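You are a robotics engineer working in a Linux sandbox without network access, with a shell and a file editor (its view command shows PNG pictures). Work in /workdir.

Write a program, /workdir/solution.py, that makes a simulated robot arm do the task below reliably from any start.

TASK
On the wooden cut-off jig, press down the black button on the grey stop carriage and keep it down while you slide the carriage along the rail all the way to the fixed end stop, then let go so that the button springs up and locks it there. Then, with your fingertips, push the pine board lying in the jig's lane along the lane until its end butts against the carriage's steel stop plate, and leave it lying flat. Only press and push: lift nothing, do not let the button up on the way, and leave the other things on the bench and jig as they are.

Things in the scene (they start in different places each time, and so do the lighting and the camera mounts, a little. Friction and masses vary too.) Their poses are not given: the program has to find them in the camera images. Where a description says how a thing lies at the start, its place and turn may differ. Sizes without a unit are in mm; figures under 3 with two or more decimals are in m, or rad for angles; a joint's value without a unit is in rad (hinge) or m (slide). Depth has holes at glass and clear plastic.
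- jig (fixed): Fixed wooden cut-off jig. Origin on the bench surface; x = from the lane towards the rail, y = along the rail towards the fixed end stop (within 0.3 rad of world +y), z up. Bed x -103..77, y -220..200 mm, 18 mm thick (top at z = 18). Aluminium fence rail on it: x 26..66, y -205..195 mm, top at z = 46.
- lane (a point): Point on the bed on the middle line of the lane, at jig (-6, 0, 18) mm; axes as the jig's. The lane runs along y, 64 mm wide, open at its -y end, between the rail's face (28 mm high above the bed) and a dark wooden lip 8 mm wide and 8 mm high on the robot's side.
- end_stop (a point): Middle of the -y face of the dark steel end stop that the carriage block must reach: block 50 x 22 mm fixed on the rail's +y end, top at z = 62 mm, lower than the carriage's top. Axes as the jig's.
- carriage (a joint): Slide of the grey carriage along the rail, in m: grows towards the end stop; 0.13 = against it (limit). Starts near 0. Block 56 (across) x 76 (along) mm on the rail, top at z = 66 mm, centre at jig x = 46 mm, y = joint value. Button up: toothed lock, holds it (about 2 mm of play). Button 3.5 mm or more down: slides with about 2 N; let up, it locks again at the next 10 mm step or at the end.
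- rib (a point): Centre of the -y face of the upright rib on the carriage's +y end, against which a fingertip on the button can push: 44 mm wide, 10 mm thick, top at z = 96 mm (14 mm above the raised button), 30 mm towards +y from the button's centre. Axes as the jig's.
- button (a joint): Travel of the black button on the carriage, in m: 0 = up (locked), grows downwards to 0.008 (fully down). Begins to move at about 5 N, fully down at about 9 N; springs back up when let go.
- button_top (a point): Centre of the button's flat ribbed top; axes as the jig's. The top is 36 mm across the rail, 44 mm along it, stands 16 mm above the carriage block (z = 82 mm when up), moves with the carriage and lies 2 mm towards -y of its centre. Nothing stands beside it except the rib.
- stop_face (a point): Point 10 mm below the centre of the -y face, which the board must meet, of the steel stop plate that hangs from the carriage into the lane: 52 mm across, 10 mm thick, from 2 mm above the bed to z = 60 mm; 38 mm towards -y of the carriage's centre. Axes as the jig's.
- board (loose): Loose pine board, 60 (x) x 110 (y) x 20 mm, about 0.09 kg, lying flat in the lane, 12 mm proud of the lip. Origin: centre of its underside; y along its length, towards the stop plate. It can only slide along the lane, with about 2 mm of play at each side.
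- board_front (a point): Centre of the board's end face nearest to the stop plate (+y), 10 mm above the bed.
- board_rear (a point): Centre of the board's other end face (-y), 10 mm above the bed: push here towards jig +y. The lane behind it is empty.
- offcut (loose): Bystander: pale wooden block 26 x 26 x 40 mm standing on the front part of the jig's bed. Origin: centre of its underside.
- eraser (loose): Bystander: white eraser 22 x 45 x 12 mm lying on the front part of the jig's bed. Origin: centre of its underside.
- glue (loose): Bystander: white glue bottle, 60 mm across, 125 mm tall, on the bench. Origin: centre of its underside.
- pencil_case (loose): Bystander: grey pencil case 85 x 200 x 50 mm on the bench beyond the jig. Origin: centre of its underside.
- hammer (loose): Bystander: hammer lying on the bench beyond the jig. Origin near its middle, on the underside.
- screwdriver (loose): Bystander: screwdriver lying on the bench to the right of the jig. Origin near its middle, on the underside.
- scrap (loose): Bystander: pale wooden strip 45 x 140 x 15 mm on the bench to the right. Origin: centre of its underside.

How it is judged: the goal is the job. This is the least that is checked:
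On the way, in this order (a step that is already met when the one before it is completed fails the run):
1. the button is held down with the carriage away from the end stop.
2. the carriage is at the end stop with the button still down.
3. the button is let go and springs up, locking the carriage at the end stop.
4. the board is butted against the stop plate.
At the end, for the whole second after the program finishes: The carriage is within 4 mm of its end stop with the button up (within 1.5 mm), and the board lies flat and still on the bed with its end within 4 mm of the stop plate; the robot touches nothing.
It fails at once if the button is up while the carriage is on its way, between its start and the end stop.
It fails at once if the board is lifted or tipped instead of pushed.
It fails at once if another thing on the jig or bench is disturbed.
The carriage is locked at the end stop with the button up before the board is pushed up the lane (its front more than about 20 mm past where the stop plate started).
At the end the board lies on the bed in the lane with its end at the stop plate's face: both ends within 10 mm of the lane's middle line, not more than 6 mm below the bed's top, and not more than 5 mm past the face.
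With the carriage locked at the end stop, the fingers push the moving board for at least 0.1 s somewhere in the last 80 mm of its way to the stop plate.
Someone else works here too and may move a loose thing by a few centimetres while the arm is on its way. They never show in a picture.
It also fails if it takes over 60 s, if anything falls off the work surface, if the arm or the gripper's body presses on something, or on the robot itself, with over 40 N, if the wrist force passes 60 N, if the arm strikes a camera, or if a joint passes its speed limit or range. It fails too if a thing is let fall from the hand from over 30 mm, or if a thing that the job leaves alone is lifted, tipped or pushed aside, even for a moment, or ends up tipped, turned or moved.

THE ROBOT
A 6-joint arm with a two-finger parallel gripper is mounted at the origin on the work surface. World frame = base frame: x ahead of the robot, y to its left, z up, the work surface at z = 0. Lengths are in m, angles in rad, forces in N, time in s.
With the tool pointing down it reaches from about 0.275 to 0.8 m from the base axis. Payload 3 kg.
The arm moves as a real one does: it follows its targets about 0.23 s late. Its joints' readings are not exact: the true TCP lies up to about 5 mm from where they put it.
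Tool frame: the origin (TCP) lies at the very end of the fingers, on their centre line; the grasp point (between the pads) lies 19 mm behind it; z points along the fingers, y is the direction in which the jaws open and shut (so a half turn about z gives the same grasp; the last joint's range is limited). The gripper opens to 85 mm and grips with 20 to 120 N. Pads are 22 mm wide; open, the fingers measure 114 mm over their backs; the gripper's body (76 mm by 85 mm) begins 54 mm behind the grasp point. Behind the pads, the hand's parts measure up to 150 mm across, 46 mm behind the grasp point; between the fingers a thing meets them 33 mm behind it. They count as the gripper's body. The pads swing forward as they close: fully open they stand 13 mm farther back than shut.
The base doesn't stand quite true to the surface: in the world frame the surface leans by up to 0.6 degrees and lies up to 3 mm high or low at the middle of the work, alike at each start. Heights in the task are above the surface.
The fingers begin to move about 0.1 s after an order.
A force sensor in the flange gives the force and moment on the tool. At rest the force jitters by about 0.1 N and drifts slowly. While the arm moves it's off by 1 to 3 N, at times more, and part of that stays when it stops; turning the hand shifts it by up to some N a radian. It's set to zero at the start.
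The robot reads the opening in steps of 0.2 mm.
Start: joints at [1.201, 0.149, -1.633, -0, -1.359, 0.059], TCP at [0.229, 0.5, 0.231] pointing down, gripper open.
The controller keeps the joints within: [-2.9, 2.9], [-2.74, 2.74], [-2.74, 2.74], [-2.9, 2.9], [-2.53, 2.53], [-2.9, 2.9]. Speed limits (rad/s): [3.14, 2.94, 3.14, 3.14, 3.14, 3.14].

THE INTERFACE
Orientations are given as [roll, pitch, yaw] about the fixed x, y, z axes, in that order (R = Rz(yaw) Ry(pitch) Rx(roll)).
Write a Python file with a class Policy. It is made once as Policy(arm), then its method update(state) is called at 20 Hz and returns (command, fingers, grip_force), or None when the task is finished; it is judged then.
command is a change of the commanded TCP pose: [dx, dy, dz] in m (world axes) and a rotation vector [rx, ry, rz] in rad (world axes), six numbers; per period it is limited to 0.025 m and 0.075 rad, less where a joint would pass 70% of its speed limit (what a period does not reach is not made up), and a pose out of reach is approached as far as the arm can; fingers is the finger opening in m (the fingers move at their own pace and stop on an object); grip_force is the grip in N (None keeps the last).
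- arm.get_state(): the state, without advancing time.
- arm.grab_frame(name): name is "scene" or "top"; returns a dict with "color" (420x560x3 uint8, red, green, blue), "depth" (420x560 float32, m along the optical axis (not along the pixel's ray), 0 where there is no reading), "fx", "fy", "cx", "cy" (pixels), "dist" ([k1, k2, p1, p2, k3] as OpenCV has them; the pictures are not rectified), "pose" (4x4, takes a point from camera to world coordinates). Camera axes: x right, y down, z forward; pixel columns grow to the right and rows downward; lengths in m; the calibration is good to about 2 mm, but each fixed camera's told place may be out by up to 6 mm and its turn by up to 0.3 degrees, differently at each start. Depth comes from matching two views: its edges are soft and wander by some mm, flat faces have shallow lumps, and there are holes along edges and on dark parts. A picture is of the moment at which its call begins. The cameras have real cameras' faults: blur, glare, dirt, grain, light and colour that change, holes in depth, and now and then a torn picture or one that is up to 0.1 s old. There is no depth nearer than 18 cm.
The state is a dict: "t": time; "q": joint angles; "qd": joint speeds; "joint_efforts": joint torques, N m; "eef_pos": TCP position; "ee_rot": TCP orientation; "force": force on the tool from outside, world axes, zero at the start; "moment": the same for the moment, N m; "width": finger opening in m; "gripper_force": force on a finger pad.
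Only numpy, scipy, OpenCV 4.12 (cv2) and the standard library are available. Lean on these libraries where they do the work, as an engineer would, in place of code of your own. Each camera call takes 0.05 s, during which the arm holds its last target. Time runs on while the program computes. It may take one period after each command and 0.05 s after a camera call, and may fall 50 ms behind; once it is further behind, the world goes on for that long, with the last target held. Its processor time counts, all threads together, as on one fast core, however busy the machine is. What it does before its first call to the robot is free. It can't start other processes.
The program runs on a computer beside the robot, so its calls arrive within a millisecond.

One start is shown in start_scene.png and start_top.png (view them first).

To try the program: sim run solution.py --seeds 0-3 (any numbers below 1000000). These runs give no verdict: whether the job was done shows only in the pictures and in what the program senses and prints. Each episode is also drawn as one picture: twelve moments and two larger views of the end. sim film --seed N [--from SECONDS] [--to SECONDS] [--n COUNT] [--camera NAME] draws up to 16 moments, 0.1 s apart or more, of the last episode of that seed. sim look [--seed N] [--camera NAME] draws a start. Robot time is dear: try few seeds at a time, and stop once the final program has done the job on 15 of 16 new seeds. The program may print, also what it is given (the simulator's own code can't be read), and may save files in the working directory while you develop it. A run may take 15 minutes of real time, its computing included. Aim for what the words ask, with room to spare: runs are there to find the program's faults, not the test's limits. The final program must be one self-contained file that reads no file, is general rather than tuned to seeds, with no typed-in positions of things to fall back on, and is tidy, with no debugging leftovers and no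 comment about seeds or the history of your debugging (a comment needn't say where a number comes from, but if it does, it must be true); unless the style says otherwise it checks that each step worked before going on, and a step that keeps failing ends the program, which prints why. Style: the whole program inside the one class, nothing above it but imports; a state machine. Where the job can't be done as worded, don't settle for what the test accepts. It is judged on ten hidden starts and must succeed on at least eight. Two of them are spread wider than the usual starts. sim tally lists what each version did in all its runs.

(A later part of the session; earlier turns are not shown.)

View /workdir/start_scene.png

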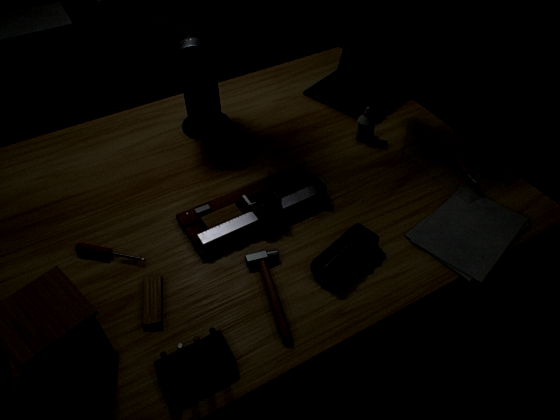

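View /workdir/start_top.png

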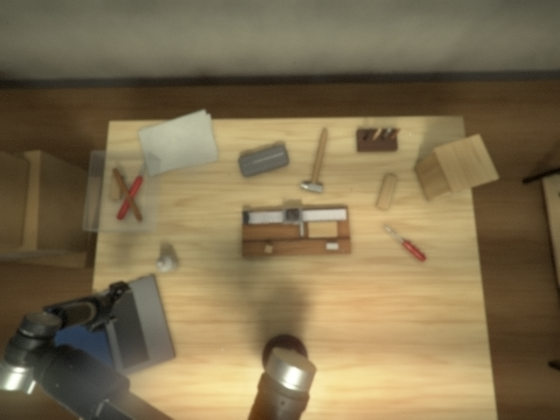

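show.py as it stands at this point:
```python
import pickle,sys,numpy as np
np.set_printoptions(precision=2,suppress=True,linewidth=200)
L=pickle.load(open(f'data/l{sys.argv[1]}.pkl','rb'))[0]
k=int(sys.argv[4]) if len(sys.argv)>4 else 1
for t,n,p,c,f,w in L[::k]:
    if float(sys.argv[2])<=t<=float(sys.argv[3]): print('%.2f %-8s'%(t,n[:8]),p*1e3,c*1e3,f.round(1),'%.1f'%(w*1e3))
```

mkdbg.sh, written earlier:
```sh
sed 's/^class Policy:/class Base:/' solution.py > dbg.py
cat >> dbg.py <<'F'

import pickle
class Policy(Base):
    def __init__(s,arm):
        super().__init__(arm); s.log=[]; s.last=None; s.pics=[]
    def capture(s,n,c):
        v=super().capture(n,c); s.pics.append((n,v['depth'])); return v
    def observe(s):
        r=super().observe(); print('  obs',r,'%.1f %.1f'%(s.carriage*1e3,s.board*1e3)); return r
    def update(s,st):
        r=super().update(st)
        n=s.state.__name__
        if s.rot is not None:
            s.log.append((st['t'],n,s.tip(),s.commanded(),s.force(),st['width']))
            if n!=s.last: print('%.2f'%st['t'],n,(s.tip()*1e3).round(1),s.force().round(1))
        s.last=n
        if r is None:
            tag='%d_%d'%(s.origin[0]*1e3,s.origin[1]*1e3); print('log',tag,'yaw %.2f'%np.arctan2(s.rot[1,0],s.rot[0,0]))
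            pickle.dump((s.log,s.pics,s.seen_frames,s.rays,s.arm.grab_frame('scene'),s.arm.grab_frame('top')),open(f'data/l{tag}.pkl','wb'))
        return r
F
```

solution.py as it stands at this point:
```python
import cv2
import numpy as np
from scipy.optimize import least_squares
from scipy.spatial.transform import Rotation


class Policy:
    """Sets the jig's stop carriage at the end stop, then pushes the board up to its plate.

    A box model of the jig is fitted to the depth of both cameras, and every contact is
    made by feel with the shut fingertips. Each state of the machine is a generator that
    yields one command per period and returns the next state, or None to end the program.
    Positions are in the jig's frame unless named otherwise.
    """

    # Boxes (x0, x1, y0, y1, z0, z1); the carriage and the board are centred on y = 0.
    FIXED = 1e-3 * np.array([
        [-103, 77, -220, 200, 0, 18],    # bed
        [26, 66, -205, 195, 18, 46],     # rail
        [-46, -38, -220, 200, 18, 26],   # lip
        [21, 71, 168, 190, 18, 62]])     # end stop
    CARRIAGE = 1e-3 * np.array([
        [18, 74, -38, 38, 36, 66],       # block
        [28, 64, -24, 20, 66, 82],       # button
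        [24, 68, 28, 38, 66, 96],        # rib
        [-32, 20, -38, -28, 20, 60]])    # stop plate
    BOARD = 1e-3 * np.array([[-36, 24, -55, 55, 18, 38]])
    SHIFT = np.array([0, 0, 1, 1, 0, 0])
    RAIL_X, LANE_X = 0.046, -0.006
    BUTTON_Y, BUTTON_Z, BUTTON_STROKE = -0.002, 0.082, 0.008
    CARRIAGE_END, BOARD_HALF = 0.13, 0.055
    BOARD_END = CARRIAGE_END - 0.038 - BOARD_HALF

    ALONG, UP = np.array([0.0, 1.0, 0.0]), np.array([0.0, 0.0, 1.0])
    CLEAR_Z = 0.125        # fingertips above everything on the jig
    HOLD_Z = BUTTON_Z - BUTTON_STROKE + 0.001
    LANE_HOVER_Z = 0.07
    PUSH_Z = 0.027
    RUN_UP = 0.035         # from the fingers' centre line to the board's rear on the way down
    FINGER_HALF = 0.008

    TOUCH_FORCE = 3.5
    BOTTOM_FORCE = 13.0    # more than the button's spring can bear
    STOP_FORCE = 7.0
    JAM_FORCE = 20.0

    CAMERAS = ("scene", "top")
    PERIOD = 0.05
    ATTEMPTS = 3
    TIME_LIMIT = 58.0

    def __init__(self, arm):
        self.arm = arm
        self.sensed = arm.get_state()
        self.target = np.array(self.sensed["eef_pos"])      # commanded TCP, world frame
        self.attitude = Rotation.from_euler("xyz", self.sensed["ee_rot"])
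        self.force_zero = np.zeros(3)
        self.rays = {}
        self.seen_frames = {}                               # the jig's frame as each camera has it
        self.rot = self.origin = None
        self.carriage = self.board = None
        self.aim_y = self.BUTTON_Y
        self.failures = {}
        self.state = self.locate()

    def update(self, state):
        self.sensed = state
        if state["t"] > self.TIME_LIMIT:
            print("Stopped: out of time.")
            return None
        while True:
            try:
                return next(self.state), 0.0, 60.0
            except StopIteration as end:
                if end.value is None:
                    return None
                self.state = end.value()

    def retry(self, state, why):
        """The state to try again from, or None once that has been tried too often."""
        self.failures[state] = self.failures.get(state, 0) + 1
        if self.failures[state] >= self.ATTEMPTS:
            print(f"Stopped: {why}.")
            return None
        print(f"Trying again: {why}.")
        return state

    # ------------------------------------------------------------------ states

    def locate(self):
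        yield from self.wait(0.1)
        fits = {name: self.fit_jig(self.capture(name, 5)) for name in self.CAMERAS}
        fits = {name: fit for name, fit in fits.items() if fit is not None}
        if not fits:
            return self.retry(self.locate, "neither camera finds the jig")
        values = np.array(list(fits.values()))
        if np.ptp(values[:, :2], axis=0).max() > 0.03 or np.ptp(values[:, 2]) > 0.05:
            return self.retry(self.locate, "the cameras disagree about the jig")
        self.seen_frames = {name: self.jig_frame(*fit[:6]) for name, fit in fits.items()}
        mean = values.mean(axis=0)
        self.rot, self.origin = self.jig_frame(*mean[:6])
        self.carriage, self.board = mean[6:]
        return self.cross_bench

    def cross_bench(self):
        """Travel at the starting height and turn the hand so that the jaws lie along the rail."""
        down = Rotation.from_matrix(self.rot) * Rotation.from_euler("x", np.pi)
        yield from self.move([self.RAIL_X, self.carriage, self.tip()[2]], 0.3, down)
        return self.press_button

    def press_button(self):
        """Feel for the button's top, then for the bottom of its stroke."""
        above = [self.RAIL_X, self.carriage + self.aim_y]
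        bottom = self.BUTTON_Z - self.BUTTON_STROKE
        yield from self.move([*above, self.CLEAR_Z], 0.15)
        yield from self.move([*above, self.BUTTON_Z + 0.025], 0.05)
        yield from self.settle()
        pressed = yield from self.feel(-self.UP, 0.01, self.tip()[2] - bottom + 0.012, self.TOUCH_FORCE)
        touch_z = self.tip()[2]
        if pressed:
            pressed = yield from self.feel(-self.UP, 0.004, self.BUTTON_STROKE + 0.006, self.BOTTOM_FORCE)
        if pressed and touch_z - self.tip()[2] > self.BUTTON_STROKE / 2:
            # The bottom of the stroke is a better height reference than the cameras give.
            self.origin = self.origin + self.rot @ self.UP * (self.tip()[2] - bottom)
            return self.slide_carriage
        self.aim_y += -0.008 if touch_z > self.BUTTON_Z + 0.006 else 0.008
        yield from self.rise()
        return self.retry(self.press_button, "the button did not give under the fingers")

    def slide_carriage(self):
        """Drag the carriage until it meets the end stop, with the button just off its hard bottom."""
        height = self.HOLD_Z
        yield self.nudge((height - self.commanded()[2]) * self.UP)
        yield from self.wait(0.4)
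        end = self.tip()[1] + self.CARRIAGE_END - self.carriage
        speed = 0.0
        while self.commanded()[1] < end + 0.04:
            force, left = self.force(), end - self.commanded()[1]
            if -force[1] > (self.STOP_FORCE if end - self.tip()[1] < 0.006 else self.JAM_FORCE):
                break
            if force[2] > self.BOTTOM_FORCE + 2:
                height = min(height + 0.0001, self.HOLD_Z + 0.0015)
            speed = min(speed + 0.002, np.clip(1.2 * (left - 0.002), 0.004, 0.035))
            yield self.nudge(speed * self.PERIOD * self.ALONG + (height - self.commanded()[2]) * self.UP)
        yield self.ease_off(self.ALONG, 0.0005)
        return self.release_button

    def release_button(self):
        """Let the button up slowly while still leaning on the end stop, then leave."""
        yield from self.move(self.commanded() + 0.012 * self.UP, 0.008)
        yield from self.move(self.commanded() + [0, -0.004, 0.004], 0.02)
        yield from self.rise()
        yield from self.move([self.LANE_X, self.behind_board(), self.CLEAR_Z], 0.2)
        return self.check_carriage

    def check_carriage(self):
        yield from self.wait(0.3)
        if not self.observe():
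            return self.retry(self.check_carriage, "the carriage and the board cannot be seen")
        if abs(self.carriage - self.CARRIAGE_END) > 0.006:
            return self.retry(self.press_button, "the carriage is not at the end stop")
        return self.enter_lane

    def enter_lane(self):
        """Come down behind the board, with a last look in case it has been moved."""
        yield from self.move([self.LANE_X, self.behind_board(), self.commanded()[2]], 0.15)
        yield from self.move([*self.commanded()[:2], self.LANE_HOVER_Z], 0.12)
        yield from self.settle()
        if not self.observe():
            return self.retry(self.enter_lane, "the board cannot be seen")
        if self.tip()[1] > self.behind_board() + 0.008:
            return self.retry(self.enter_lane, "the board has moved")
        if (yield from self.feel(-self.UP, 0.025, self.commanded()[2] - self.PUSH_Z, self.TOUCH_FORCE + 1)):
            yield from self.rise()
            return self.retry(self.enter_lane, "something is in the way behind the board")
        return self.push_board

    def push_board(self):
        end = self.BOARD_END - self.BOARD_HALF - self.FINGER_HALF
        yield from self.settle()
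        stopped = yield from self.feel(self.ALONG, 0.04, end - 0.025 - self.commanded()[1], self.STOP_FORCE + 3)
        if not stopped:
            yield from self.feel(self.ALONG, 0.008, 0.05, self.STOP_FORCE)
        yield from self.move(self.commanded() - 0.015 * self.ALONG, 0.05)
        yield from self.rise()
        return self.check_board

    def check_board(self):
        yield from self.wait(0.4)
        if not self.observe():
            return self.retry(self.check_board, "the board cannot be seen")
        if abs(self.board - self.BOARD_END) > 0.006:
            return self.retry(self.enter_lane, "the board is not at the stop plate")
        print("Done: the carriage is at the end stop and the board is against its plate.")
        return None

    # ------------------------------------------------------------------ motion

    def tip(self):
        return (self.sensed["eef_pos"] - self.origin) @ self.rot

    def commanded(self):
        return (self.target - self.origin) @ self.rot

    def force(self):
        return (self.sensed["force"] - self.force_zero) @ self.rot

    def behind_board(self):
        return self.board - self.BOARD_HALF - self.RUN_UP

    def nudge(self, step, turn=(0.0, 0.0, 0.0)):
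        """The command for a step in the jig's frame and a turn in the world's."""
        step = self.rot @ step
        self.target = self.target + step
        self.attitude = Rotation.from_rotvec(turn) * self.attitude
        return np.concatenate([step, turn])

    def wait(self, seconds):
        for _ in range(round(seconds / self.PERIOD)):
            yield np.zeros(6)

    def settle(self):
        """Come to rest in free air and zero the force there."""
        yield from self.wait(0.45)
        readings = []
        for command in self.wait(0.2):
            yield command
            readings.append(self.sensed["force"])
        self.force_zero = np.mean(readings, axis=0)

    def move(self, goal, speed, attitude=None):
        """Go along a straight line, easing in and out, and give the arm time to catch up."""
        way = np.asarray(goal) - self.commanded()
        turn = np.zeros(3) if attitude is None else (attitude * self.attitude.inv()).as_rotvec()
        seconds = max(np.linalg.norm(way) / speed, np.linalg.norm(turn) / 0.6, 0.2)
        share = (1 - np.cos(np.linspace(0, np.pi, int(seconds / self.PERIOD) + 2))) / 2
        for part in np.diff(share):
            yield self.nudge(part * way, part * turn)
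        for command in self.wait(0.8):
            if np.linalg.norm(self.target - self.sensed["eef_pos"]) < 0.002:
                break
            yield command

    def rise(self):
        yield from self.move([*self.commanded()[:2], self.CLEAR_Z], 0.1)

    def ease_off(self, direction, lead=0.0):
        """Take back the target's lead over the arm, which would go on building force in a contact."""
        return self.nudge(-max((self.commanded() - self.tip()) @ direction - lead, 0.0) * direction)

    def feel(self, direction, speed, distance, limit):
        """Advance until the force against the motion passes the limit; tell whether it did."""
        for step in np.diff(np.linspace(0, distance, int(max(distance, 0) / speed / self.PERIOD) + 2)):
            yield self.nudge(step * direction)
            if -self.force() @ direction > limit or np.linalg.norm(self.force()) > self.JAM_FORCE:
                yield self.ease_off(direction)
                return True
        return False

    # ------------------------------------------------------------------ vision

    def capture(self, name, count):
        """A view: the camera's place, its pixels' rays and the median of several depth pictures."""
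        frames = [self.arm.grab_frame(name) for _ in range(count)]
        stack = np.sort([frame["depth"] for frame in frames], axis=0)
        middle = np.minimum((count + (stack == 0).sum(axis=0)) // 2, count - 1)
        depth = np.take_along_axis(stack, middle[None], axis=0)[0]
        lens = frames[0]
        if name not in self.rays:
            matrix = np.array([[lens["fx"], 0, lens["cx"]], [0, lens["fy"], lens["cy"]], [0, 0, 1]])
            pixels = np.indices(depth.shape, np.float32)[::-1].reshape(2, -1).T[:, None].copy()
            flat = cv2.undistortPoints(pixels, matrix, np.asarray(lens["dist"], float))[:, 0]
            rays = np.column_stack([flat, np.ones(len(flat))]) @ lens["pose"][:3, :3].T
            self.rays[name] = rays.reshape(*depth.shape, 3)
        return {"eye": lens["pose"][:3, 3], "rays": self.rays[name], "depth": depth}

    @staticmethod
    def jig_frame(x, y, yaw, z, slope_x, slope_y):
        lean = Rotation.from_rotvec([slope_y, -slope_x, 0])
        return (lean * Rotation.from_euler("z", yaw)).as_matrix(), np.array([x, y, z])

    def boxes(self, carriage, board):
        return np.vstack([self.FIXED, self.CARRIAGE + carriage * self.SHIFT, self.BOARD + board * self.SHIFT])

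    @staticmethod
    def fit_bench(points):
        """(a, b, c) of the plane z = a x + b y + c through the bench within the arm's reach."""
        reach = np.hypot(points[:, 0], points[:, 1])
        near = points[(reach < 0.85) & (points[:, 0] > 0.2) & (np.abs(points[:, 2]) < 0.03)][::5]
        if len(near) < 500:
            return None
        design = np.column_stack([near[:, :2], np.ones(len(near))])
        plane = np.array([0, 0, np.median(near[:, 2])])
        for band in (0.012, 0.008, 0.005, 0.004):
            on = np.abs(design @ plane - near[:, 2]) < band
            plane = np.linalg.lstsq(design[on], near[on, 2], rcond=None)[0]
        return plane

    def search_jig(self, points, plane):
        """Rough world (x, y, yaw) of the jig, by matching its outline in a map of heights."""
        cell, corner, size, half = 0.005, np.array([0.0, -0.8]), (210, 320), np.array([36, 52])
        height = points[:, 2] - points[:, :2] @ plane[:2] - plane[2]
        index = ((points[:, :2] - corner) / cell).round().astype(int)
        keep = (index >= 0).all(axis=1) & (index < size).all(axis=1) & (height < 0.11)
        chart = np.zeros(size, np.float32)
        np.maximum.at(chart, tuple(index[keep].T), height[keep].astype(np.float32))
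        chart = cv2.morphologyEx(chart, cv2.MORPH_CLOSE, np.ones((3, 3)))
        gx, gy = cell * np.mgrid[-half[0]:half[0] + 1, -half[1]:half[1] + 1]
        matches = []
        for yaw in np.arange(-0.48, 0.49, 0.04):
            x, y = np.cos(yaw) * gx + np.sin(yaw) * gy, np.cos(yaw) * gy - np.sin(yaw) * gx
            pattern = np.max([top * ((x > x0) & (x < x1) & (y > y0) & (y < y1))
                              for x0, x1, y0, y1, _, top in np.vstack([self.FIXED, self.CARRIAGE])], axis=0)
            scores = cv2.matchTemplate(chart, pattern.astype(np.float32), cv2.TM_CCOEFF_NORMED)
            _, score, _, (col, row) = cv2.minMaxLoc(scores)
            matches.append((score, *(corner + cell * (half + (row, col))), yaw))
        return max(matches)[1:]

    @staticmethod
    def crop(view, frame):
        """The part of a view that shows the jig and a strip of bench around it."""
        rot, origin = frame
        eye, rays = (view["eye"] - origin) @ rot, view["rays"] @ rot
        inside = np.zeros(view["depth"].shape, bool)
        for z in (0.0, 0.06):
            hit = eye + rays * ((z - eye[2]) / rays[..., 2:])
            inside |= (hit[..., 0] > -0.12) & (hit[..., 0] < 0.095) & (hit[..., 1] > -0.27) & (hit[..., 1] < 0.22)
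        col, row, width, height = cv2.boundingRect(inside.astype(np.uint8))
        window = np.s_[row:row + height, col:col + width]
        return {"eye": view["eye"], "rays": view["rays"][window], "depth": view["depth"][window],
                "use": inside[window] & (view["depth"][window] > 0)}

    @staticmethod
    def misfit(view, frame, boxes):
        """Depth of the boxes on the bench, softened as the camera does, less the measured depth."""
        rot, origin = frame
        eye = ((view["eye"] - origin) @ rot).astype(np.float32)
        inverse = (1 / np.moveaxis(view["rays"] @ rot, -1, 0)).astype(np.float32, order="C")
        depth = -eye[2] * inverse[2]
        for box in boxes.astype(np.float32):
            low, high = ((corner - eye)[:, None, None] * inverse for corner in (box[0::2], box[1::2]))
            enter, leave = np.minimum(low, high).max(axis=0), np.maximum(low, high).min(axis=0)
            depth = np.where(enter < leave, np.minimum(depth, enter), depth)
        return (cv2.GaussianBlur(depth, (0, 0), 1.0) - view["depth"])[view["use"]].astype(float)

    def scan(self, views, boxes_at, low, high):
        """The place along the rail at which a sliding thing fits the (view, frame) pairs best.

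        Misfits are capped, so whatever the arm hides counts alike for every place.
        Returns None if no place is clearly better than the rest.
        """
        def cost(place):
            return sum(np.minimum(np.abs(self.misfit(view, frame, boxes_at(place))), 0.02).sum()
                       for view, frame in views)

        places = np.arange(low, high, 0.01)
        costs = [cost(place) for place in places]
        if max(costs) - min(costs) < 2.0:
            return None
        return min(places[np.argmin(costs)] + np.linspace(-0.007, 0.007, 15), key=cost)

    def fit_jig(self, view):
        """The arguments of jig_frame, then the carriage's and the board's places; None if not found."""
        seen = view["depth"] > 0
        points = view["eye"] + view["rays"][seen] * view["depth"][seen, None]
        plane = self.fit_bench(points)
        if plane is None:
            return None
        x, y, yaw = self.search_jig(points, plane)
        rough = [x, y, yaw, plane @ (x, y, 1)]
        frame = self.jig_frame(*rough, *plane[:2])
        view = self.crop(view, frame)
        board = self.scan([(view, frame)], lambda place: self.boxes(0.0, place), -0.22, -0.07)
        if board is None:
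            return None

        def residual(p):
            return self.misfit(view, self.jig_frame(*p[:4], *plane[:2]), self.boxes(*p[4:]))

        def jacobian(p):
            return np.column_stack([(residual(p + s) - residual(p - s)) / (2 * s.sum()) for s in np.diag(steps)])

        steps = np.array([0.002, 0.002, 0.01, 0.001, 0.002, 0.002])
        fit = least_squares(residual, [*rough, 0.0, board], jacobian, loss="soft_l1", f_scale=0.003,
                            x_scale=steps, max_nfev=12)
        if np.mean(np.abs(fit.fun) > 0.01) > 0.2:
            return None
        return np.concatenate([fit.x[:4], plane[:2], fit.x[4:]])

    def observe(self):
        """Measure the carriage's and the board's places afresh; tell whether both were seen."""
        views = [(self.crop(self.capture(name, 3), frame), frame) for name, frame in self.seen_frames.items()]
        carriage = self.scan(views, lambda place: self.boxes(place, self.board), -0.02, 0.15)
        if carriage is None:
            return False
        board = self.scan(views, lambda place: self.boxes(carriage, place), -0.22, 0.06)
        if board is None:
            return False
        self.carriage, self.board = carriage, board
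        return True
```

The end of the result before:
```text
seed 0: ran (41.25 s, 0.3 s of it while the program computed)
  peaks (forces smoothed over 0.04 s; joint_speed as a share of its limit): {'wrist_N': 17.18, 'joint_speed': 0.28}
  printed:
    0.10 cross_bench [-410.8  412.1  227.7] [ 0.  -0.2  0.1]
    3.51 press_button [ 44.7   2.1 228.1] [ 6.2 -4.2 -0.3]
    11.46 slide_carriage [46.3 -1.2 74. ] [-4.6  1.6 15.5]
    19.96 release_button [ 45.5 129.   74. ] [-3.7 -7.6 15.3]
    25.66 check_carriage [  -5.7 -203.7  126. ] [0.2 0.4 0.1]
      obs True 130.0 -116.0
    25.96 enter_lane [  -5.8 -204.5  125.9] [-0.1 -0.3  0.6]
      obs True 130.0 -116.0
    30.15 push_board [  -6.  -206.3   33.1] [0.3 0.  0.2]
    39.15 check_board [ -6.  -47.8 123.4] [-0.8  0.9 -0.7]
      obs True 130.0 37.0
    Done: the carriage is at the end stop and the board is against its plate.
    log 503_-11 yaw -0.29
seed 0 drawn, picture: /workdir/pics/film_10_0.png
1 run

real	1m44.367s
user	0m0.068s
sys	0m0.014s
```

```bash
cd /workdir; python3 show.py 503_-11 11 12.5 2; python3 show.py 503_-11 12.5 19 5;  python3 show.py 503_-11 19 23 2; python3 show.py 503_-11 28 36 5;python3 show.py 503_-11 36 39 2
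```

View /workdir/pics/film_10_0.png

```text
11.01 press_bu [46.23 -1.17 76.11] [46.   -1.07 73.87] [-3.2  2.   8.2] 0.0
11.11 press_bu [46.23 -1.17 75.74] [46.   -1.07 73.48] [-3.8  1.7  8.3] 0.0
11.21 press_bu [46.22 -1.18 75.35] [46.   -1.07 73.09] [-3.7  1.9  8.2] 0.0
11.31 press_bu [46.24 -1.18 74.99] [46.   -1.07 72.69] [-4.1  1.6  8.3] 0.0
11.41 press_bu [46.26 -1.18 74.84] [46.   -1.07 74.84] [-4.8  1.4 14.5] 0.0
11.51 slide_ca [46.26 -1.18 74.  ] [46.   -1.07 75.  ] [-5.1  1.7 15.7] 0.0
11.61 slide_ca [46.27 -1.17 74.  ] [46.   -1.07 75.  ] [-5.3  1.5 15.8] 0.0
11.71 slide_ca [46.26 -1.17 73.99] [46.   -1.07 75.  ] [-5.2  1.7 16.1] 0.0
11.81 slide_ca [46.26 -1.19 73.99] [46.   -1.07 75.  ] [-5.1  1.7 15.8] 0.0
11.91 slide_ca [46.25 -1.18 73.99] [46.   -0.97 75.1 ] [-5.3  1.4 16.1] 0.0
12.01 slide_ca [46.26 -1.18 74.  ] [46.   -0.47 75.3 ] [-4.9  1.3 15.6] 0.0
12.11 slide_ca [46.25 -1.17 73.99] [46.    0.43 75.5 ] [-4.9  1.5 15.8] 0.0
12.21 slide_ca [46.26 -1.17 73.99] [46.    1.73 75.7 ] [-5.5  1.5 16.1] 0.0
12.31 slide_ca [46.27 -1.17 74.  ] [46.    3.43 75.9 ] [-5.3  1.6 16. ] 0.0
12.41 slide_ca [46.26 -1.15 74.  ] [46.    5.53 76.1 ] [-5.2  0.7 15.5] 0.0
12.56 slide_ca [46.11 -0.14 74.03] [46.    9.43 76.1 ] [-0.  -2.  11.1] 0.0
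12.81 slide_ca [45.95  4.82 74.58] [46.   17.73 76.1 ] [ 4.5 -1.4  8.5] 0.0
13.06 slide_ca [45.98 12.75 74.14] [46.   26.48 76.1 ] [ 2.7 -2.4  8.8] 0.0
13.31 slide_ca [45.97 21.44 74.04] [46.   35.23 76.1 ] [ 0.7 -2.9  9.8] 0.0
13.56 slide_ca [45.93 30.15 74.02] [46.   43.98 76.1 ] [ 0.3 -2.8 10. ] 0.0
13.81 slide_ca [45.9  38.88 74.02] [46.   52.73 76.1 ] [-0.6 -2.7 10.8] 0.0
14.06 slide_ca [45.87 47.63 74.02] [46.   61.48 76.1 ] [-1.  -1.9 10.9] 0.0
14.31 slide_ca [45.83 56.35 73.99] [46.   70.23 76.1 ] [-1.1 -2.5 11.3] 0.0
14.56 slide_ca [45.78 65.09 73.99] [46.   78.98 76.1 ] [-1.6 -3.1 11.4] 0.0
14.81 slide_ca [45.77 73.84 74.  ] [46.   87.73 76.1 ] [-1.5 -2.2 12.5] 0.0
15.06 slide_ca [45.73 82.57 73.99] [46.   96.48 76.1 ] [-2.7 -2.4 12.4] 0.0
15.31 slide_ca [45.7 91.3 74. ] [ 46.   104.29  76.1 ] [-2.7 -2.8 12.3] 0.0
15.56 slide_ca [45.66 99.14 73.98] [ 46.   110.04  76.1 ] [-2.9 -3.4 12.9] 0.0
15.81 slide_ca [ 45.63 105.17  73.98] [ 46.   114.26  76.1 ] [-3.5 -2.8 13. ] 0.0
16.06 slide_ca [ 45.61 109.63  73.98] [ 46.   117.35  76.1 ] [-3.3 -2.3 13.1] 0.0
16.31 slide_ca [ 45.6  112.9   73.97] [ 46.   119.62  76.1 ] [-4.1 -3.1 13.7] 0.0
16.56 slide_ca [ 45.59 115.32  73.98] [ 46.   121.29  76.1 ] [-3.8 -2.4 13.3] 0.0
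16.81 slide_ca [ 45.58 117.07  73.97] [ 46.   122.51  76.1 ] [-4.5 -2.  13. ] 0.0
17.06 slide_ca [ 45.58 118.37  73.98] [ 46.   123.52  76.1 ] [-3.8 -2.2 14. ] 0.0
17.31 slide_ca [ 45.58 119.42  73.99] [ 46.   124.52  76.1 ] [-4.4 -2.7 13.5] 0.0
17.56 slide_ca [ 45.56 120.43  73.98] [ 46.   125.52  76.1 ] [-4.4 -3.5 13. ] 0.0
17.81 slide_ca [ 45.57 121.43  73.98] [ 46.   126.52  76.1 ] [-4.8 -2.4 13.2] 0.0
18.06 slide_ca [ 45.56 122.44  73.98] [ 46.   127.52  76.1 ] [-4.  -2.4 13.6] 0.0
18.31 slide_ca [ 45.55 123.43  73.98] [ 46.   128.52  76.1 ] [-4.2 -3.  14. ] 0.0
18.56 slide_ca [ 45.55 124.42  73.98] [ 46.   129.52  76.1 ] [-4.5 -2.9 14.3] 0.0
18.81 slide_ca [ 45.54 125.42  73.97] [ 46.   130.52  76.1 ] [-4.3 -2.3 14.1] 0.0
19.01 slide_ca [ 45.55 126.23  73.98] [ 46.   131.32  76.1 ] [-4.4 -2.8 13.4] 0.0
19.11 slide_ca [ 45.54 126.63  73.97] [ 46.   131.72  76.1 ] [-3.9 -2.7 14.2] 0.0
19.21 slide_ca [ 45.54 127.03  73.98] [ 46.   132.12  76.1 ] [-4.3 -2.4 13.6] 0.0
19.31 slide_ca [ 45.54 127.43  73.99] [ 46.   132.52  76.1 ] [-4.5 -2.4 13.6] 0.0
19.41 slide_ca [ 45.55 127.82  73.98] [ 46.   132.92  76.1 ] [-4.8 -2.5 13.8] 0.0
19.51 slide_ca [ 45.53 128.22  73.97] [ 46.   133.32  76.1 ] [-4.4 -2.5 13.8] 0.0
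19.61 slide_ca [ 45.53 128.63  73.98] [ 46.   133.72  76.1 ] [-4.3 -1.7 13.8] 0.0
19.71 slide_ca [ 45.51 128.85  73.96] [ 46.   134.12  76.2 ] [-4.  -4.3 15.2] 0.0
19.81 slide_ca [ 45.51 128.9   73.97] [ 46.   134.52  76.3 ] [-3.4 -5.7 15.1] 0.0
19.91 slide_ca [ 45.5  128.97  73.95] [ 46.   129.47  76.4 ] [-3.4 -7.6 15.2] 0.0
20.01 release_ [ 45.53 128.9   73.97] [ 46.   129.47  76.53] [-4.9 -5.6 14.3] 0.0
20.11 release_ [ 45.53 128.9   73.97] [ 46.   129.47  76.92] [-4.2 -5.6 14.6] 0.0
20.21 release_ [ 45.54 128.91  73.98] [ 46.   129.47  77.55] [-4.7 -5.4 14.4] 0.0
20.31 release_ [ 45.53 128.9   73.97] [ 46.   129.47  78.39] [-4.9 -5.4 14.5] 0.0
20.41 release_ [ 45.52 128.9   73.96] [ 46.   129.47  79.4 ] [-5.  -5.5 14.6] 0.0
20.51 release_ [ 45.46 128.86  73.99] [ 46.   129.47  80.55] [-1.4 -4.3 12.8] 0.0
20.61 release_ [ 45.43 128.85  73.99] [ 46.   129.47  81.77] [-0.8 -4.  12.7] 0.0
20.71 release_ [ 45.33 128.79  74.  ] [ 46.   129.47  83.03] [ 2.5 -2.1 10.6] 0.0
20.81 release_ [ 45.24 128.75  74.05] [ 46.   129.47  84.25] [ 4.5 -1.4  8.4] 0.0
20.91 release_ [ 45.21 128.72  74.96] [ 46.   129.47  85.4 ] [ 5.6 -0.8  7.6] 0.0
21.01 release_ [ 45.15 128.71  75.96] [ 46.   129.47  86.41] [6.6 0.  7.5] 0.0
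21.11 release_ [ 45.08 128.68  76.81] [ 46.   129.47  87.25] [8.2 0.2 7.4] 0.0
21.21 release_ [ 45.09 128.69  77.99] [ 46.   129.47  87.88] [ 7.1 -0.1  7. ] 0.0
21.31 release_ [ 45.09 128.7   78.91] [ 46.   129.47  88.27] [6.6 0.  5.8] 0.0
21.41 release_ [ 44.98 128.66  79.56] [ 46.   129.47  88.4 ] [6.  1.3 6.6] -0.0
21.51 release_ [ 44.95 128.66  80.06] [ 46.   129.47  88.4 ] [6.2 1.4 5.3] -0.0
21.61 release_ [ 44.86 128.62  80.34] [ 46.   129.47  88.4 ] [6.1 1.5 4.9] -0.0
21.71 release_ [ 44.85 128.62  80.47] [ 46.   129.47  88.4 ] [6.3 1.5 4.7] -0.0
21.81 release_ [ 44.86 128.61  80.54] [ 46.   129.47  88.4 ] [6.3 1.5 4.8] -0.0
21.91 release_ [ 44.85 128.61  80.56] [ 46.   129.47  88.4 ] [6.4 1.7 5. ] -0.0
22.01 release_ [ 44.84 128.62  80.57] [ 46.   129.47  88.4 ] [6.3 1.7 5.1] -0.0
22.11 release_ [ 44.85 128.62  80.58] [ 46.   129.47  88.4 ] [6.4 1.7 4.8] -0.0
22.21 release_ [ 44.84 128.62  80.58] [ 46.   129.47  88.4 ] [6.6 1.6 4.9] -0.0
22.31 release_ [ 44.84 128.62  80.57] [ 46.   128.47  89.4 ] [6.2 1.6 4.8] -0.0
22.41 release_ [ 44.86 128.62  80.64] [ 46.   126.47  91.4 ] [6.3 1.7 4.9] -0.0
22.51 release_ [ 44.67 128.54  81.31] [ 46.   125.47  92.4 ] [5.4 2.2 4.8] 0.0
22.61 release_ [ 43.8  128.1   82.67] [ 46.   125.47  92.4 ] [-0.6 -0.5  0.1] 0.0
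22.71 release_ [ 42.85 126.96  85.05] [ 46.   125.47  92.4 ] [ 0.8  0.4 -0.4] 0.0
22.81 release_ [ 43.67 125.91  87.78] [ 46.   125.47  92.4 ] [-0.3  0.5  0.1] 0.0
22.91 release_ [ 44.15 125.08  89.57] [ 46.   125.47  92.4 ] [-0.7  0.3  0. ] 0.0
28.50 enter_la [  -6.03 -205.9    70.5 ] [  -6.   -206.     66.31] [ 0.1 -0.3 -0.2] 0.0
28.75 enter_la [  -5.95 -205.95   67.1 ] [  -6.   -206.     60.17] [-0.   0.2 -0.1] 0.0
29.00 enter_la [  -6.04 -206.     61.22] [  -6.   -206.     54.03] [1.1 0.  0.1] 0.0
29.25 enter_la [  -6.03 -206.06   55.16] [  -6.   -206.     47.89] [ 0.1 -0.  -0.6] 0.0
29.50 enter_la [  -6.02 -206.13   49.06] [  -6.   -206.     41.74] [ 0.   0.5 -0. ] 0.0
29.75 enter_la [  -6.02 -206.2    42.92] [  -6.  -206.    35.6] [ 0.5  0.9 -0.3] 0.0
30.00 enter_la [  -6.03 -206.27   36.78] [  -6.   -206.     29.46] [ 0.4  0.3 -0.7] 0.0
30.25 push_boa [  -6.05 -206.33   30.67] [  -6. -206.   27.] [ 0.2  0.2 -0.6] 0.0
30.50 push_boa [  -6.03 -205.88   27.91] [  -6. -206.   27.] [ 1.1  0.3 -0.4] 0.0
30.75 push_boa [  -5.88 -205.58   27.67] [  -6. -206.   27.] [ 0.6  0.2 -0. ] 0.0
31.00 push_boa [  -6.04 -204.58   27.39] [  -6.   -196.06   27.  ] [ 0.1 -0.6  0.3] 0.0
31.25 push_boa [  -6.76 -196.56   26.05] [  -6.   -186.13   27.  ] [ 0.5  0.1 -1.1] 0.0
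31.50 push_boa [  -7.34 -186.81   24.98] [  -6.   -176.19   27.  ] [-0.7 -0.4 -0.3] 0.0
31.75 push_boa [  -6.2  -176.98   27.03] [  -6.   -166.26   27.  ] [-0.9 -0.3 -0.2] -0.0
32.00 push_boa [  -5.98 -167.07   27.46] [  -6.   -156.32   27.  ] [-0.3 -0.2 -0.6] -0.0
32.25 push_boa [  -5.94 -157.13   27.53] [  -6.   -146.38   27.  ] [-0.  -0.5 -0.8] -0.0
32.50 push_boa [  -5.94 -147.19   27.54] [  -6.   -136.45   27.  ] [-0.8 -0.1 -0.4] -0.0
32.75 push_boa [  -5.93 -137.24   27.55] [  -6.   -126.51   27.  ] [-0.  -0.6  0.6] -0.0
33.00 push_boa [  -5.99 -127.32   27.51] [  -6.   -116.58   27.  ] [-0.4 -0.4  0.4] -0.0
33.25 push_boa [  -6.21 -117.39   27.45] [  -6.   -106.64   27.  ] [ 0.1 -0.3 -0. ] -0.0
33.50 push_boa [  -6.63 -107.52   27.38] [ -6.   -96.71  27.  ] [-0.5 -0.2  0.5] -0.0
33.75 push_boa [ -7.3  -97.69  27.31] [ -6.   -86.77  27.  ] [ 0.  -1.1  0.5] -0.0
34.00 push_boa [ -6.04 -87.51  28.6 ] [ -6.   -76.83  27.  ] [ 0.4 -0.9  0. ] -0.0
34.25 push_boa [ -5.09 -78.17  28.44] [ -6.  -66.9  27. ] [-5.5 -5.8 10.8] -0.0
34.50 push_boa [ -5.07 -68.58  28.36] [ -6.   -56.96  27.  ] [-7.9 -6.5 13.7] -0.0
34.75 push_boa [ -5.14 -58.61  28.36] [ -6.   -50.21  27.  ] [-6.9 -6.2 12.6] -0.0
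35.00 push_boa [ -5.16 -51.61  28.37] [ -6.   -48.22  27.  ] [-7.2 -5.9 11.8] -0.0
35.25 push_boa [ -5.2  -48.83  28.34] [ -6.   -46.24  27.  ] [-7.5 -6.5 12.9] -0.0
35.50 push_boa [ -5.19 -46.76  28.36] [ -6.   -44.25  27.  ] [-7.1 -6.7 12.7] -0.0
35.75 push_boa [ -5.22 -44.75  28.35] [ -6.   -42.27  27.  ] [-7.4 -6.6 12.2] -0.0
36.00 push_boa [ -5.22 -42.77  28.35] [ -6.   -40.29  27.  ] [-7.5 -6.5 13.6] -0.0
36.00 push_boa [ -5.22 -42.77  28.35] [ -6.   -40.29  27.  ] [-7.5 -6.5 13.6] -0.0
36.10 push_boa [ -5.22 -41.96  28.35] [ -6.   -39.49  27.  ] [-7.2 -6.3 13.3] -0.0
36.20 push_boa [ -5.22 -41.18  28.35] [ -6.  -38.7  27. ] [-6.8 -6.4 13.1] -0.0
36.30 push_boa [ -5.23 -40.38  28.35] [ -6.  -37.9  27. ] [-7.2 -5.8 12.3] -0.0
36.40 push_boa [ -5.23 -39.57  28.35] [ -6.   -37.11  27.  ] [-7.2 -6.1 12.2] -0.0
36.50 push_boa [ -5.23 -38.79  28.35] [ -6.   -36.32  27.  ] [-7.4 -5.9 12.4] -0.0
36.60 push_boa [ -5.26 -37.99  28.33] [ -6.   -35.52  27.  ] [-7.4 -5.9 12.7] -0.0
36.70 push_boa [ -5.24 -37.19  28.35] [ -6.   -34.73  27.  ] [-7.8 -6.2 13. ] -0.0
36.80 push_boa [ -5.24 -36.4   28.35] [ -6.   -33.94  27.  ] [-7.5 -6.2 12.8] -0.0
36.90 push_boa [ -5.26 -35.6   28.34] [ -6.   -33.14  27.  ] [-7.  -6.1 12.9] -0.0
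37.00 push_boa [ -5.26 -34.81  28.34] [ -6.   -32.35  27.  ] [-7.  -5.9 12.8] -0.0
37.10 push_boa [ -5.24 -34.01  28.35] [ -6.   -31.56  27.  ] [-6.7 -6.4 12.9] -0.0
37.20 push_boa [ -5.26 -33.22  28.34] [ -6.   -33.22  27.  ] [-6.8 -7.1 12.8] -0.0
37.30 push_boa [ -5.26 -32.5   28.34] [ -6.   -36.97  27.  ] [-7.  -6.8 12.8] -0.0
37.40 push_boa [ -5.26 -32.46  28.34] [ -6.   -44.47  27.  ] [-7.1 -6.6 12.9] -0.0
37.50 push_boa [ -5.17 -32.5   28.33] [ -6.   -48.22  27.  ] [-1.5 -3.4  6. ] -0.0
37.60 push_boa [ -4.59 -35.19  28.31] [ -6.   -48.22  27.  ] [-0.5 -0.1 -1.1] 0.0
37.70 push_boa [ -3.64 -39.95  28.34] [ -6.   -48.22  27.  ] [-0.4 -0.2 -0.3] 0.0
37.80 push_boa [ -3.99 -43.87  27.67] [ -6.   -48.22  27.  ] [-0.7  0.5 -0.2] 0.0
37.90 push_boa [ -5.41 -46.39  26.49] [ -6.   -48.22  27.6 ] [-0.7 -0.5  0.5] 0.0
38.00 push_boa [ -6.01 -47.64  26.22] [ -6.   -48.22  32.34] [-0.2  0.4 -0.6] 0.0
38.10 push_boa [ -5.45 -48.    27.47] [ -6.   -48.22  41.35] [-0.  -0.1  0.2] 0.0
38.20 push_boa [ -4.98 -48.1   30.45] [ -6.   -48.22  53.75] [ 0.6 -0.4  0.3] 0.0
38.30 push_boa [ -7.25 -48.72  35.92] [ -6.   -48.22  68.33] [ 0.   0.5 -1.2] 0.0
38.40 push_boa [ -9.56 -49.31  44.19] [ -6.   -48.22  83.67] [-0.5 -1.  -0.8] 0.0
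38.50 push_boa [ -8.75 -49.08  57.2 ] [ -6.   -48.22  98.25] [-0.7 -0.1 -0.7] 0.0
38.60 push_boa [ -6.84 -48.56  72.58] [ -6.   -48.22 110.65] [-1.  -0.3 -1.5] 0.0
38.70 push_boa [ -5.96 -48.29  87.52] [ -6.   -48.22 119.66] [ 0.9 -0.2 -0.8] 0.0
38.80 push_boa [ -5.66 -48.19 100.87] [ -6.   -48.22 124.4 ] [ 0.2  0.5 -0.2] 0.0
38.90 push_boa [ -5.54 -48.13 111.69] [ -6.   -48.22 125.  ] [-0.   0.   0.2] 0.0
39.00 push_boa [ -5.54 -48.12 119.  ] [ -6.   -48.22 125.  ] [-0.9 -0.2  0.4] 0.0
```

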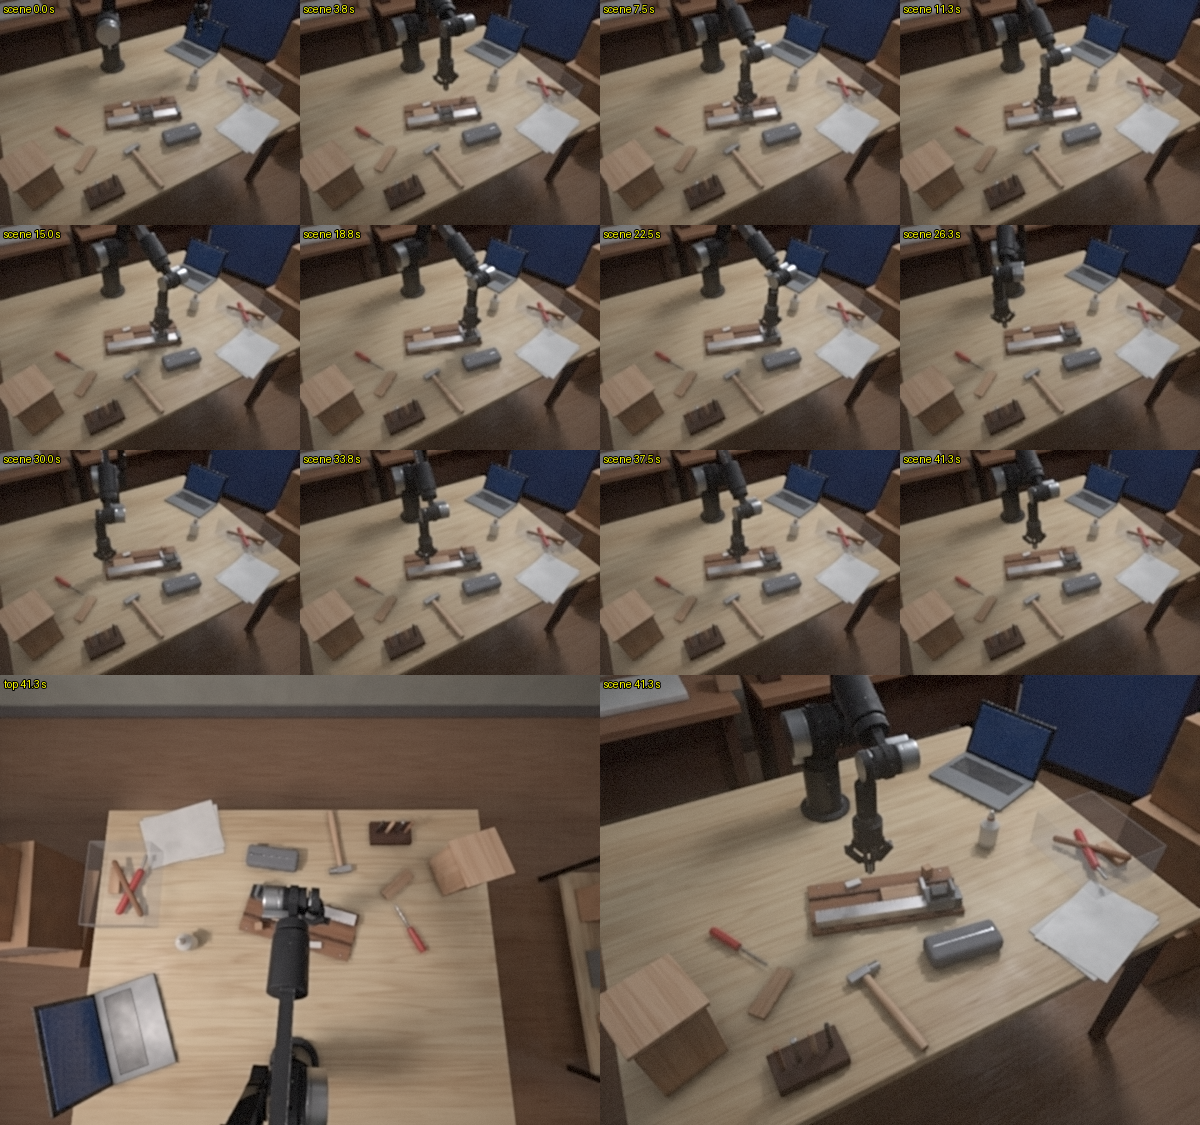

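```bash
cd /workdir; sim film --seed 0 --from 33.5 --to 37.2 --n 2 --camera scene; sim film --seed 0 --camera x; python3 - <<'E'
import pickle,cv2
L=pickle.load(open('data/l503_-11.pkl','rb'))
cv2.imwrite('e.png',cv2.resize(L[4]['color'][90:270,160:380,::-1],None,fx=6,fy=6,interpolation=cv2.INTER_CUBIC))
E
```

View /workdir/e.png

```text
picture: /workdir/pics/part_0_0.png
refused: cameras: scene, top
```

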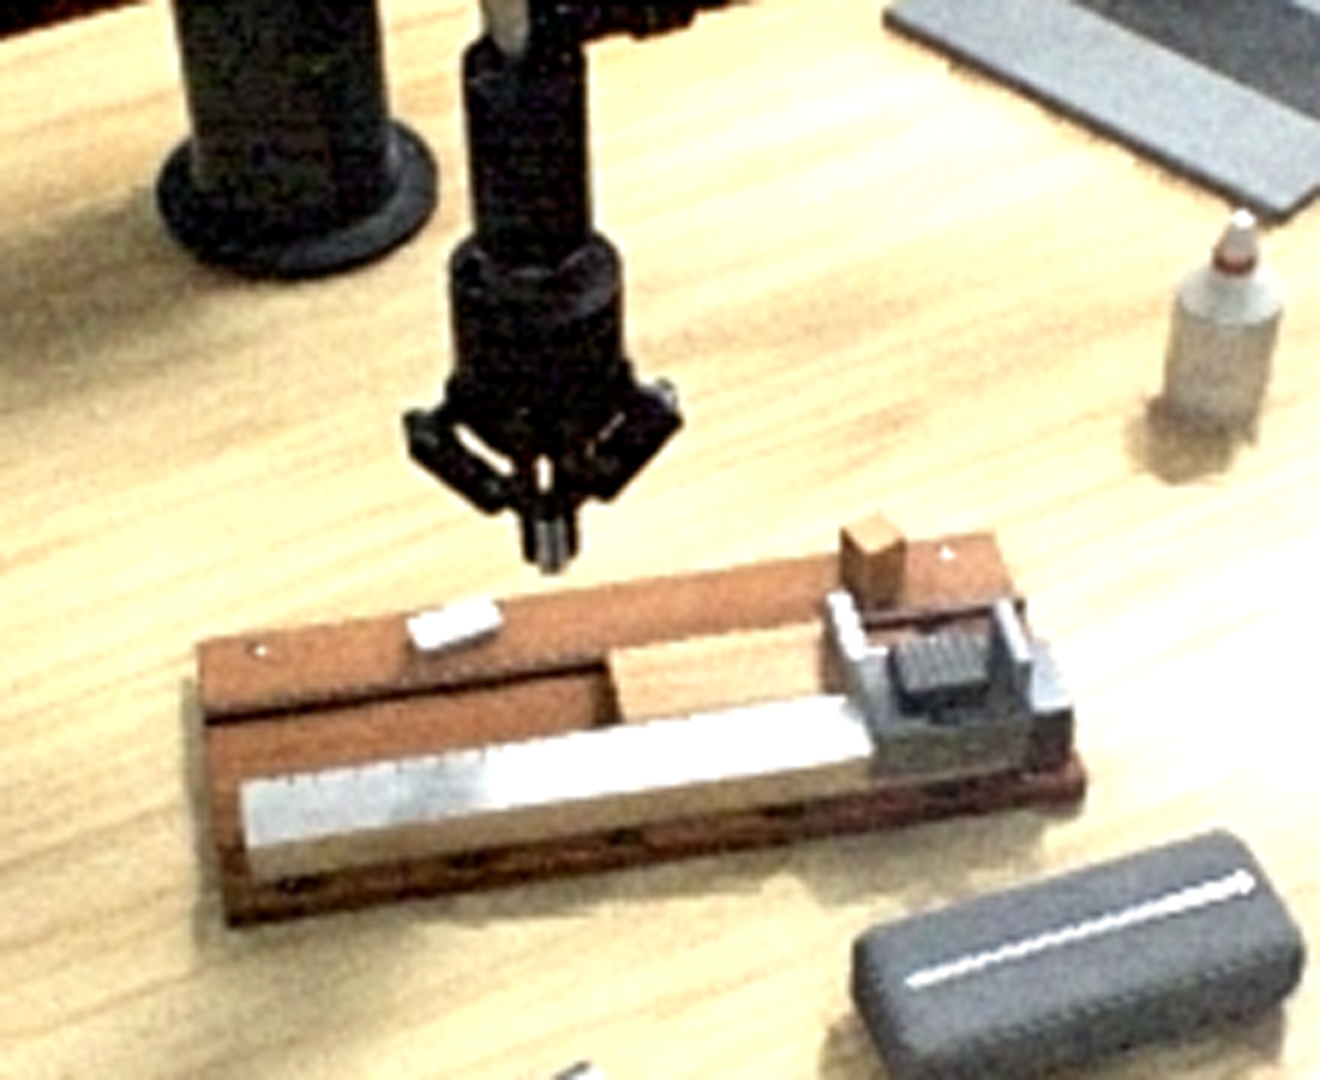

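```bash
cd /workdir; cat > ed.py <<'E'
s=open('solution.py').read()
def between(a,b,new):
    global s
    i=s.index(a); j=s.index(b,i); s=s[:i]+new+s[j:]
def rep(a,b):
    global s
    assert a in s,a
    s=s.replace(a,b)
between("    def cross_bench","    def press_button",'''    def cross_bench(self):
        """Travel at the starting height, turning the fingers' flat sides towards the end stop.

        Their backs taper, and would wedge on the board's top edge.
        """
        down = Rotation.from_matrix(self.rot) * Rotation.from_euler("xz", [np.pi, np.pi / 2])
        yield from self.move([self.RAIL_X, self.carriage, self.tip()[2]], 0.3, down)
        return self.press_button

''')
between("    def slide_carriage","    def check_carriage",'''    def slide_carriage(self):
        """Drag the carriage until it meets the end stop, keeping the button on its bottom."""
        end = self.tip()[1] + self.CARRIAGE_END - self.carriage
        speed = 0.0
        while self.commanded()[1] < end + 0.04:
            force, left = self.force(), end - self.tip()[1]
            if -force[1] > (self.STOP_FORCE if left < 0.006 else self.JAM_FORCE):
                break
            height = self.commanded()[2] - self.BOTTOM_Z
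            lift = 0.0
            if force[2] > self.JAM_FORCE and height < 0.0025:
                lift = 0.003
            elif self.tip()[2] > self.BOTTOM_Z + 0.0008 and height > -0.002:
                lift = -0.002
            speed = min(speed + 0.002, np.clip(1.5 * (left - 0.006), 0.006, 0.035))
            yield self.nudge(self.PERIOD * (speed * self.ALONG + lift * self.UP))
        yield self.ease_off(self.ALONG, 0.001)
        return self.release_button

    def release_button(self):
        """Let the button up slowly while still leaning on the end stop, then leave."""
        yield from self.move(self.commanded() + 0.025 * self.UP, 0.014)
        yield from self.rise()
        yield from self.move([self.LANE_X, self.behind_board(), self.CLEAR_Z], 0.25)
        return self.check_carriage

''')
rep("        bottom = self.BUTTON_Z - self.BUTTON_STROKE\n","")
rep("self.tip()[2] - bottom + 0.012","self.tip()[2] - self.BOTTOM_Z + 0.012")
rep("(self.tip()[2] - bottom)","(self.tip()[2] - self.BOTTOM_Z)")
rep("    HOLD_Z = BUTTON_Z - BUTTON_STROKE + 0.001\n","")
rep("    CARRIAGE_END, BOARD_HALF","    BOTTOM_Z = BUTTON_Z - BUTTON_STROKE\n    CARRIAGE_END, BOARD_HALF")
rep("FINGER_HALF = 0.008","FINGER_HALF = 0.011")
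rep("RUN_UP = 0.035 ","RUN_UP = 0.04  ")
open('solution.py','w').write(s)
E
python3 ed.py; sh mkdbg.sh; time sim run dbg.py --seeds 0-3
```

```text
seed 0: ran (37.84 s, 0.29 s of it while the program computed)
  peaks (forces smoothed over 0.04 s; joint_speed as a share of its limit): {'wrist_N': 22.49, 'joint_speed': 0.35}
  printed:
    0.10 cross_bench [-410.9  412.1  227.6] [ 0.  -0.2  0.1]
    3.23 press_button [ 44.6   1.8 228.4] [-1.1 -0.4 -0.5]
    11.13 slide_carriage [46.2 -1.1 74. ] [-3.2  0.6 14.4]
    17.18 release_button [ 45.4 128.9  73.9] [-2.7 -9.4 18.6]
    21.33 check_carriage [  -5.7 -209.4  126.3] [ 0.2  1.1 -0.3]
      obs True 130.0 -116.0
    21.63 enter_lane [  -5.8 -210.4  126.1] [ 0.1  1.  -1. ]
      obs True 130.0 -116.0
    25.84 push_board [  -6.  -211.2   33.1] [-0.2  0.1  0.1]
    35.74 check_board [ -6.  -44.3 123.4] [-0.4 -0.1 -0.7]
      obs True 129.0 37.0
    Done: the carriage is at the end stop and the board is against its plate.
    log 503_-11 yaw -0.29
seed 1: ran (37.21 s, 0.31 s of it while the program computed)
  peaks (forces smoothed over 0.04 s; joint_speed as a share of its limit): {'wrist_N': 37.51, 'joint_speed': 0.5}
  printed:
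    0.10 cross_bench [-41.  692.  231.4] [ 0.3 -0.1  0.1]
    3.59 press_button [ 45.2   2.4 232.2] [ 2.9  2.8 -0.7]
    11.09 slide_carriage [46.2 -1.2 74. ] [-1.4  1.9 15.2]
    17.14 release_button [ 46.2 129.7  73.8] [ 3.1 -7.2  8.1]
    21.34 check_carriage [  -5.3 -201.6  126.1] [ 0.5  0.5 -0.5]
      obs True 130.0 -108.0
    21.64 enter_lane [  -5.9 -202.8  125.7] [0.9 0.4 0.2]
      obs True 130.0 -108.0
    25.84 push_board [  -5.8 -202.8   33.1] [ 0.3 -0.1 -0.2]
    35.04 check_board [ -5.5 -49.1 123.5] [-0.   0.  -0.1]
      obs True 130.0 38.0
    Done: the carriage is at the end stop and the board is against its plate.
    log 415_-165 yaw 0.21
seed 2: ran (38.4 s, 0.2 s of it while the program computed)
  peaks (forces smoothed over 0.04 s; joint_speed as a share of its limit): {'wrist_N': 22.67, 'joint_speed': 0.34}
  printed:
    0.10 cross_bench [-461.9  470.8  228.3] [ 0.1 -0.1 -0.3]
    3.50 press_button [ 44.7   1.5 229.1] [ 0.3 -0.4  0.3]
    11.45 slide_carriage [46.3 -1.5 74. ] [-2.9  0.4 13.3]
    17.65 release_button [ 45.7 128.7  73.6] [-3.1 -8.9 17.5]
    21.85 check_carriage [  -6.4 -219.8  125.9] [ 0.7 -0.5 -0.8]
      obs True 130.0 -126.0
    22.15 enter_lane [  -6.1 -220.6  125.5] [ 0.8 -0.1 -0.6]
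      obs True 130.0 -126.0
    26.35 push_board [  -5.9 -220.6   33.1] [-0.1 -0.1 -0.8]
    36.30 check_board [ -5.9 -46.7 123.5] [ 0.1  1.2 -0.9]
      obs True 130.0 37.0
    Done: the carriage is at the end stop and the board is against its plate.
    log 563_-67 yaw -0.25
seed 3: ran (38.46 s, 0.26 s of it while the program computed)
  peaks (forces smoothed over 0.04 s; joint_speed as a share of its limit): {'wrist_N': 29.67, 'joint_speed': 0.41}
  printed:
    0.10 cross_bench [-283.   515.3  234.1] [-0.2 -0.  -0.1]
    3.26 press_button [ 45.3   1.2 235. ] [-0.7 -0.2 -0.5]
    11.01 slide_carriage [46.3 -1.9 74. ] [-3.5  3.7 14.3]
    17.26 release_button [ 45.7 129.1  74.4] [-1.9 -8.4 14.7]
    21.36 check_carriage [  -5.9 -213.9  125.9] [-0.3  0.1  0.3]
      obs True 129.0 -120.0
    21.66 enter_lane [  -5.8 -215.   125.6] [-0.6 -0.5  0.1]
      obs True 131.0 -120.0
    25.86 push_board [  -5.8 -214.7   33.1] [ 0.5 -0.8  0.5]
    36.36 check_board [ -5.8 -41.  123.5] [-0.3  0.1 -0.2]
      obs True 130.0 36.0
    Done: the carriage is at the end stop and the board is against its plate.
    log 537_0 yaw 0.05
seed 0 drawn, picture: /workdir/pics/film_14_0.png
seed 1 drawn, picture: /workdir/pics/film_14_1.png
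seed 2 drawn, picture: /workdir/pics/film_14_2.png
seed 3 drawn, picture: /workdir/pics/film_14_3.png
4 run

real	2m15.855s
user	0m0.075s
sys	0m0.024s
```

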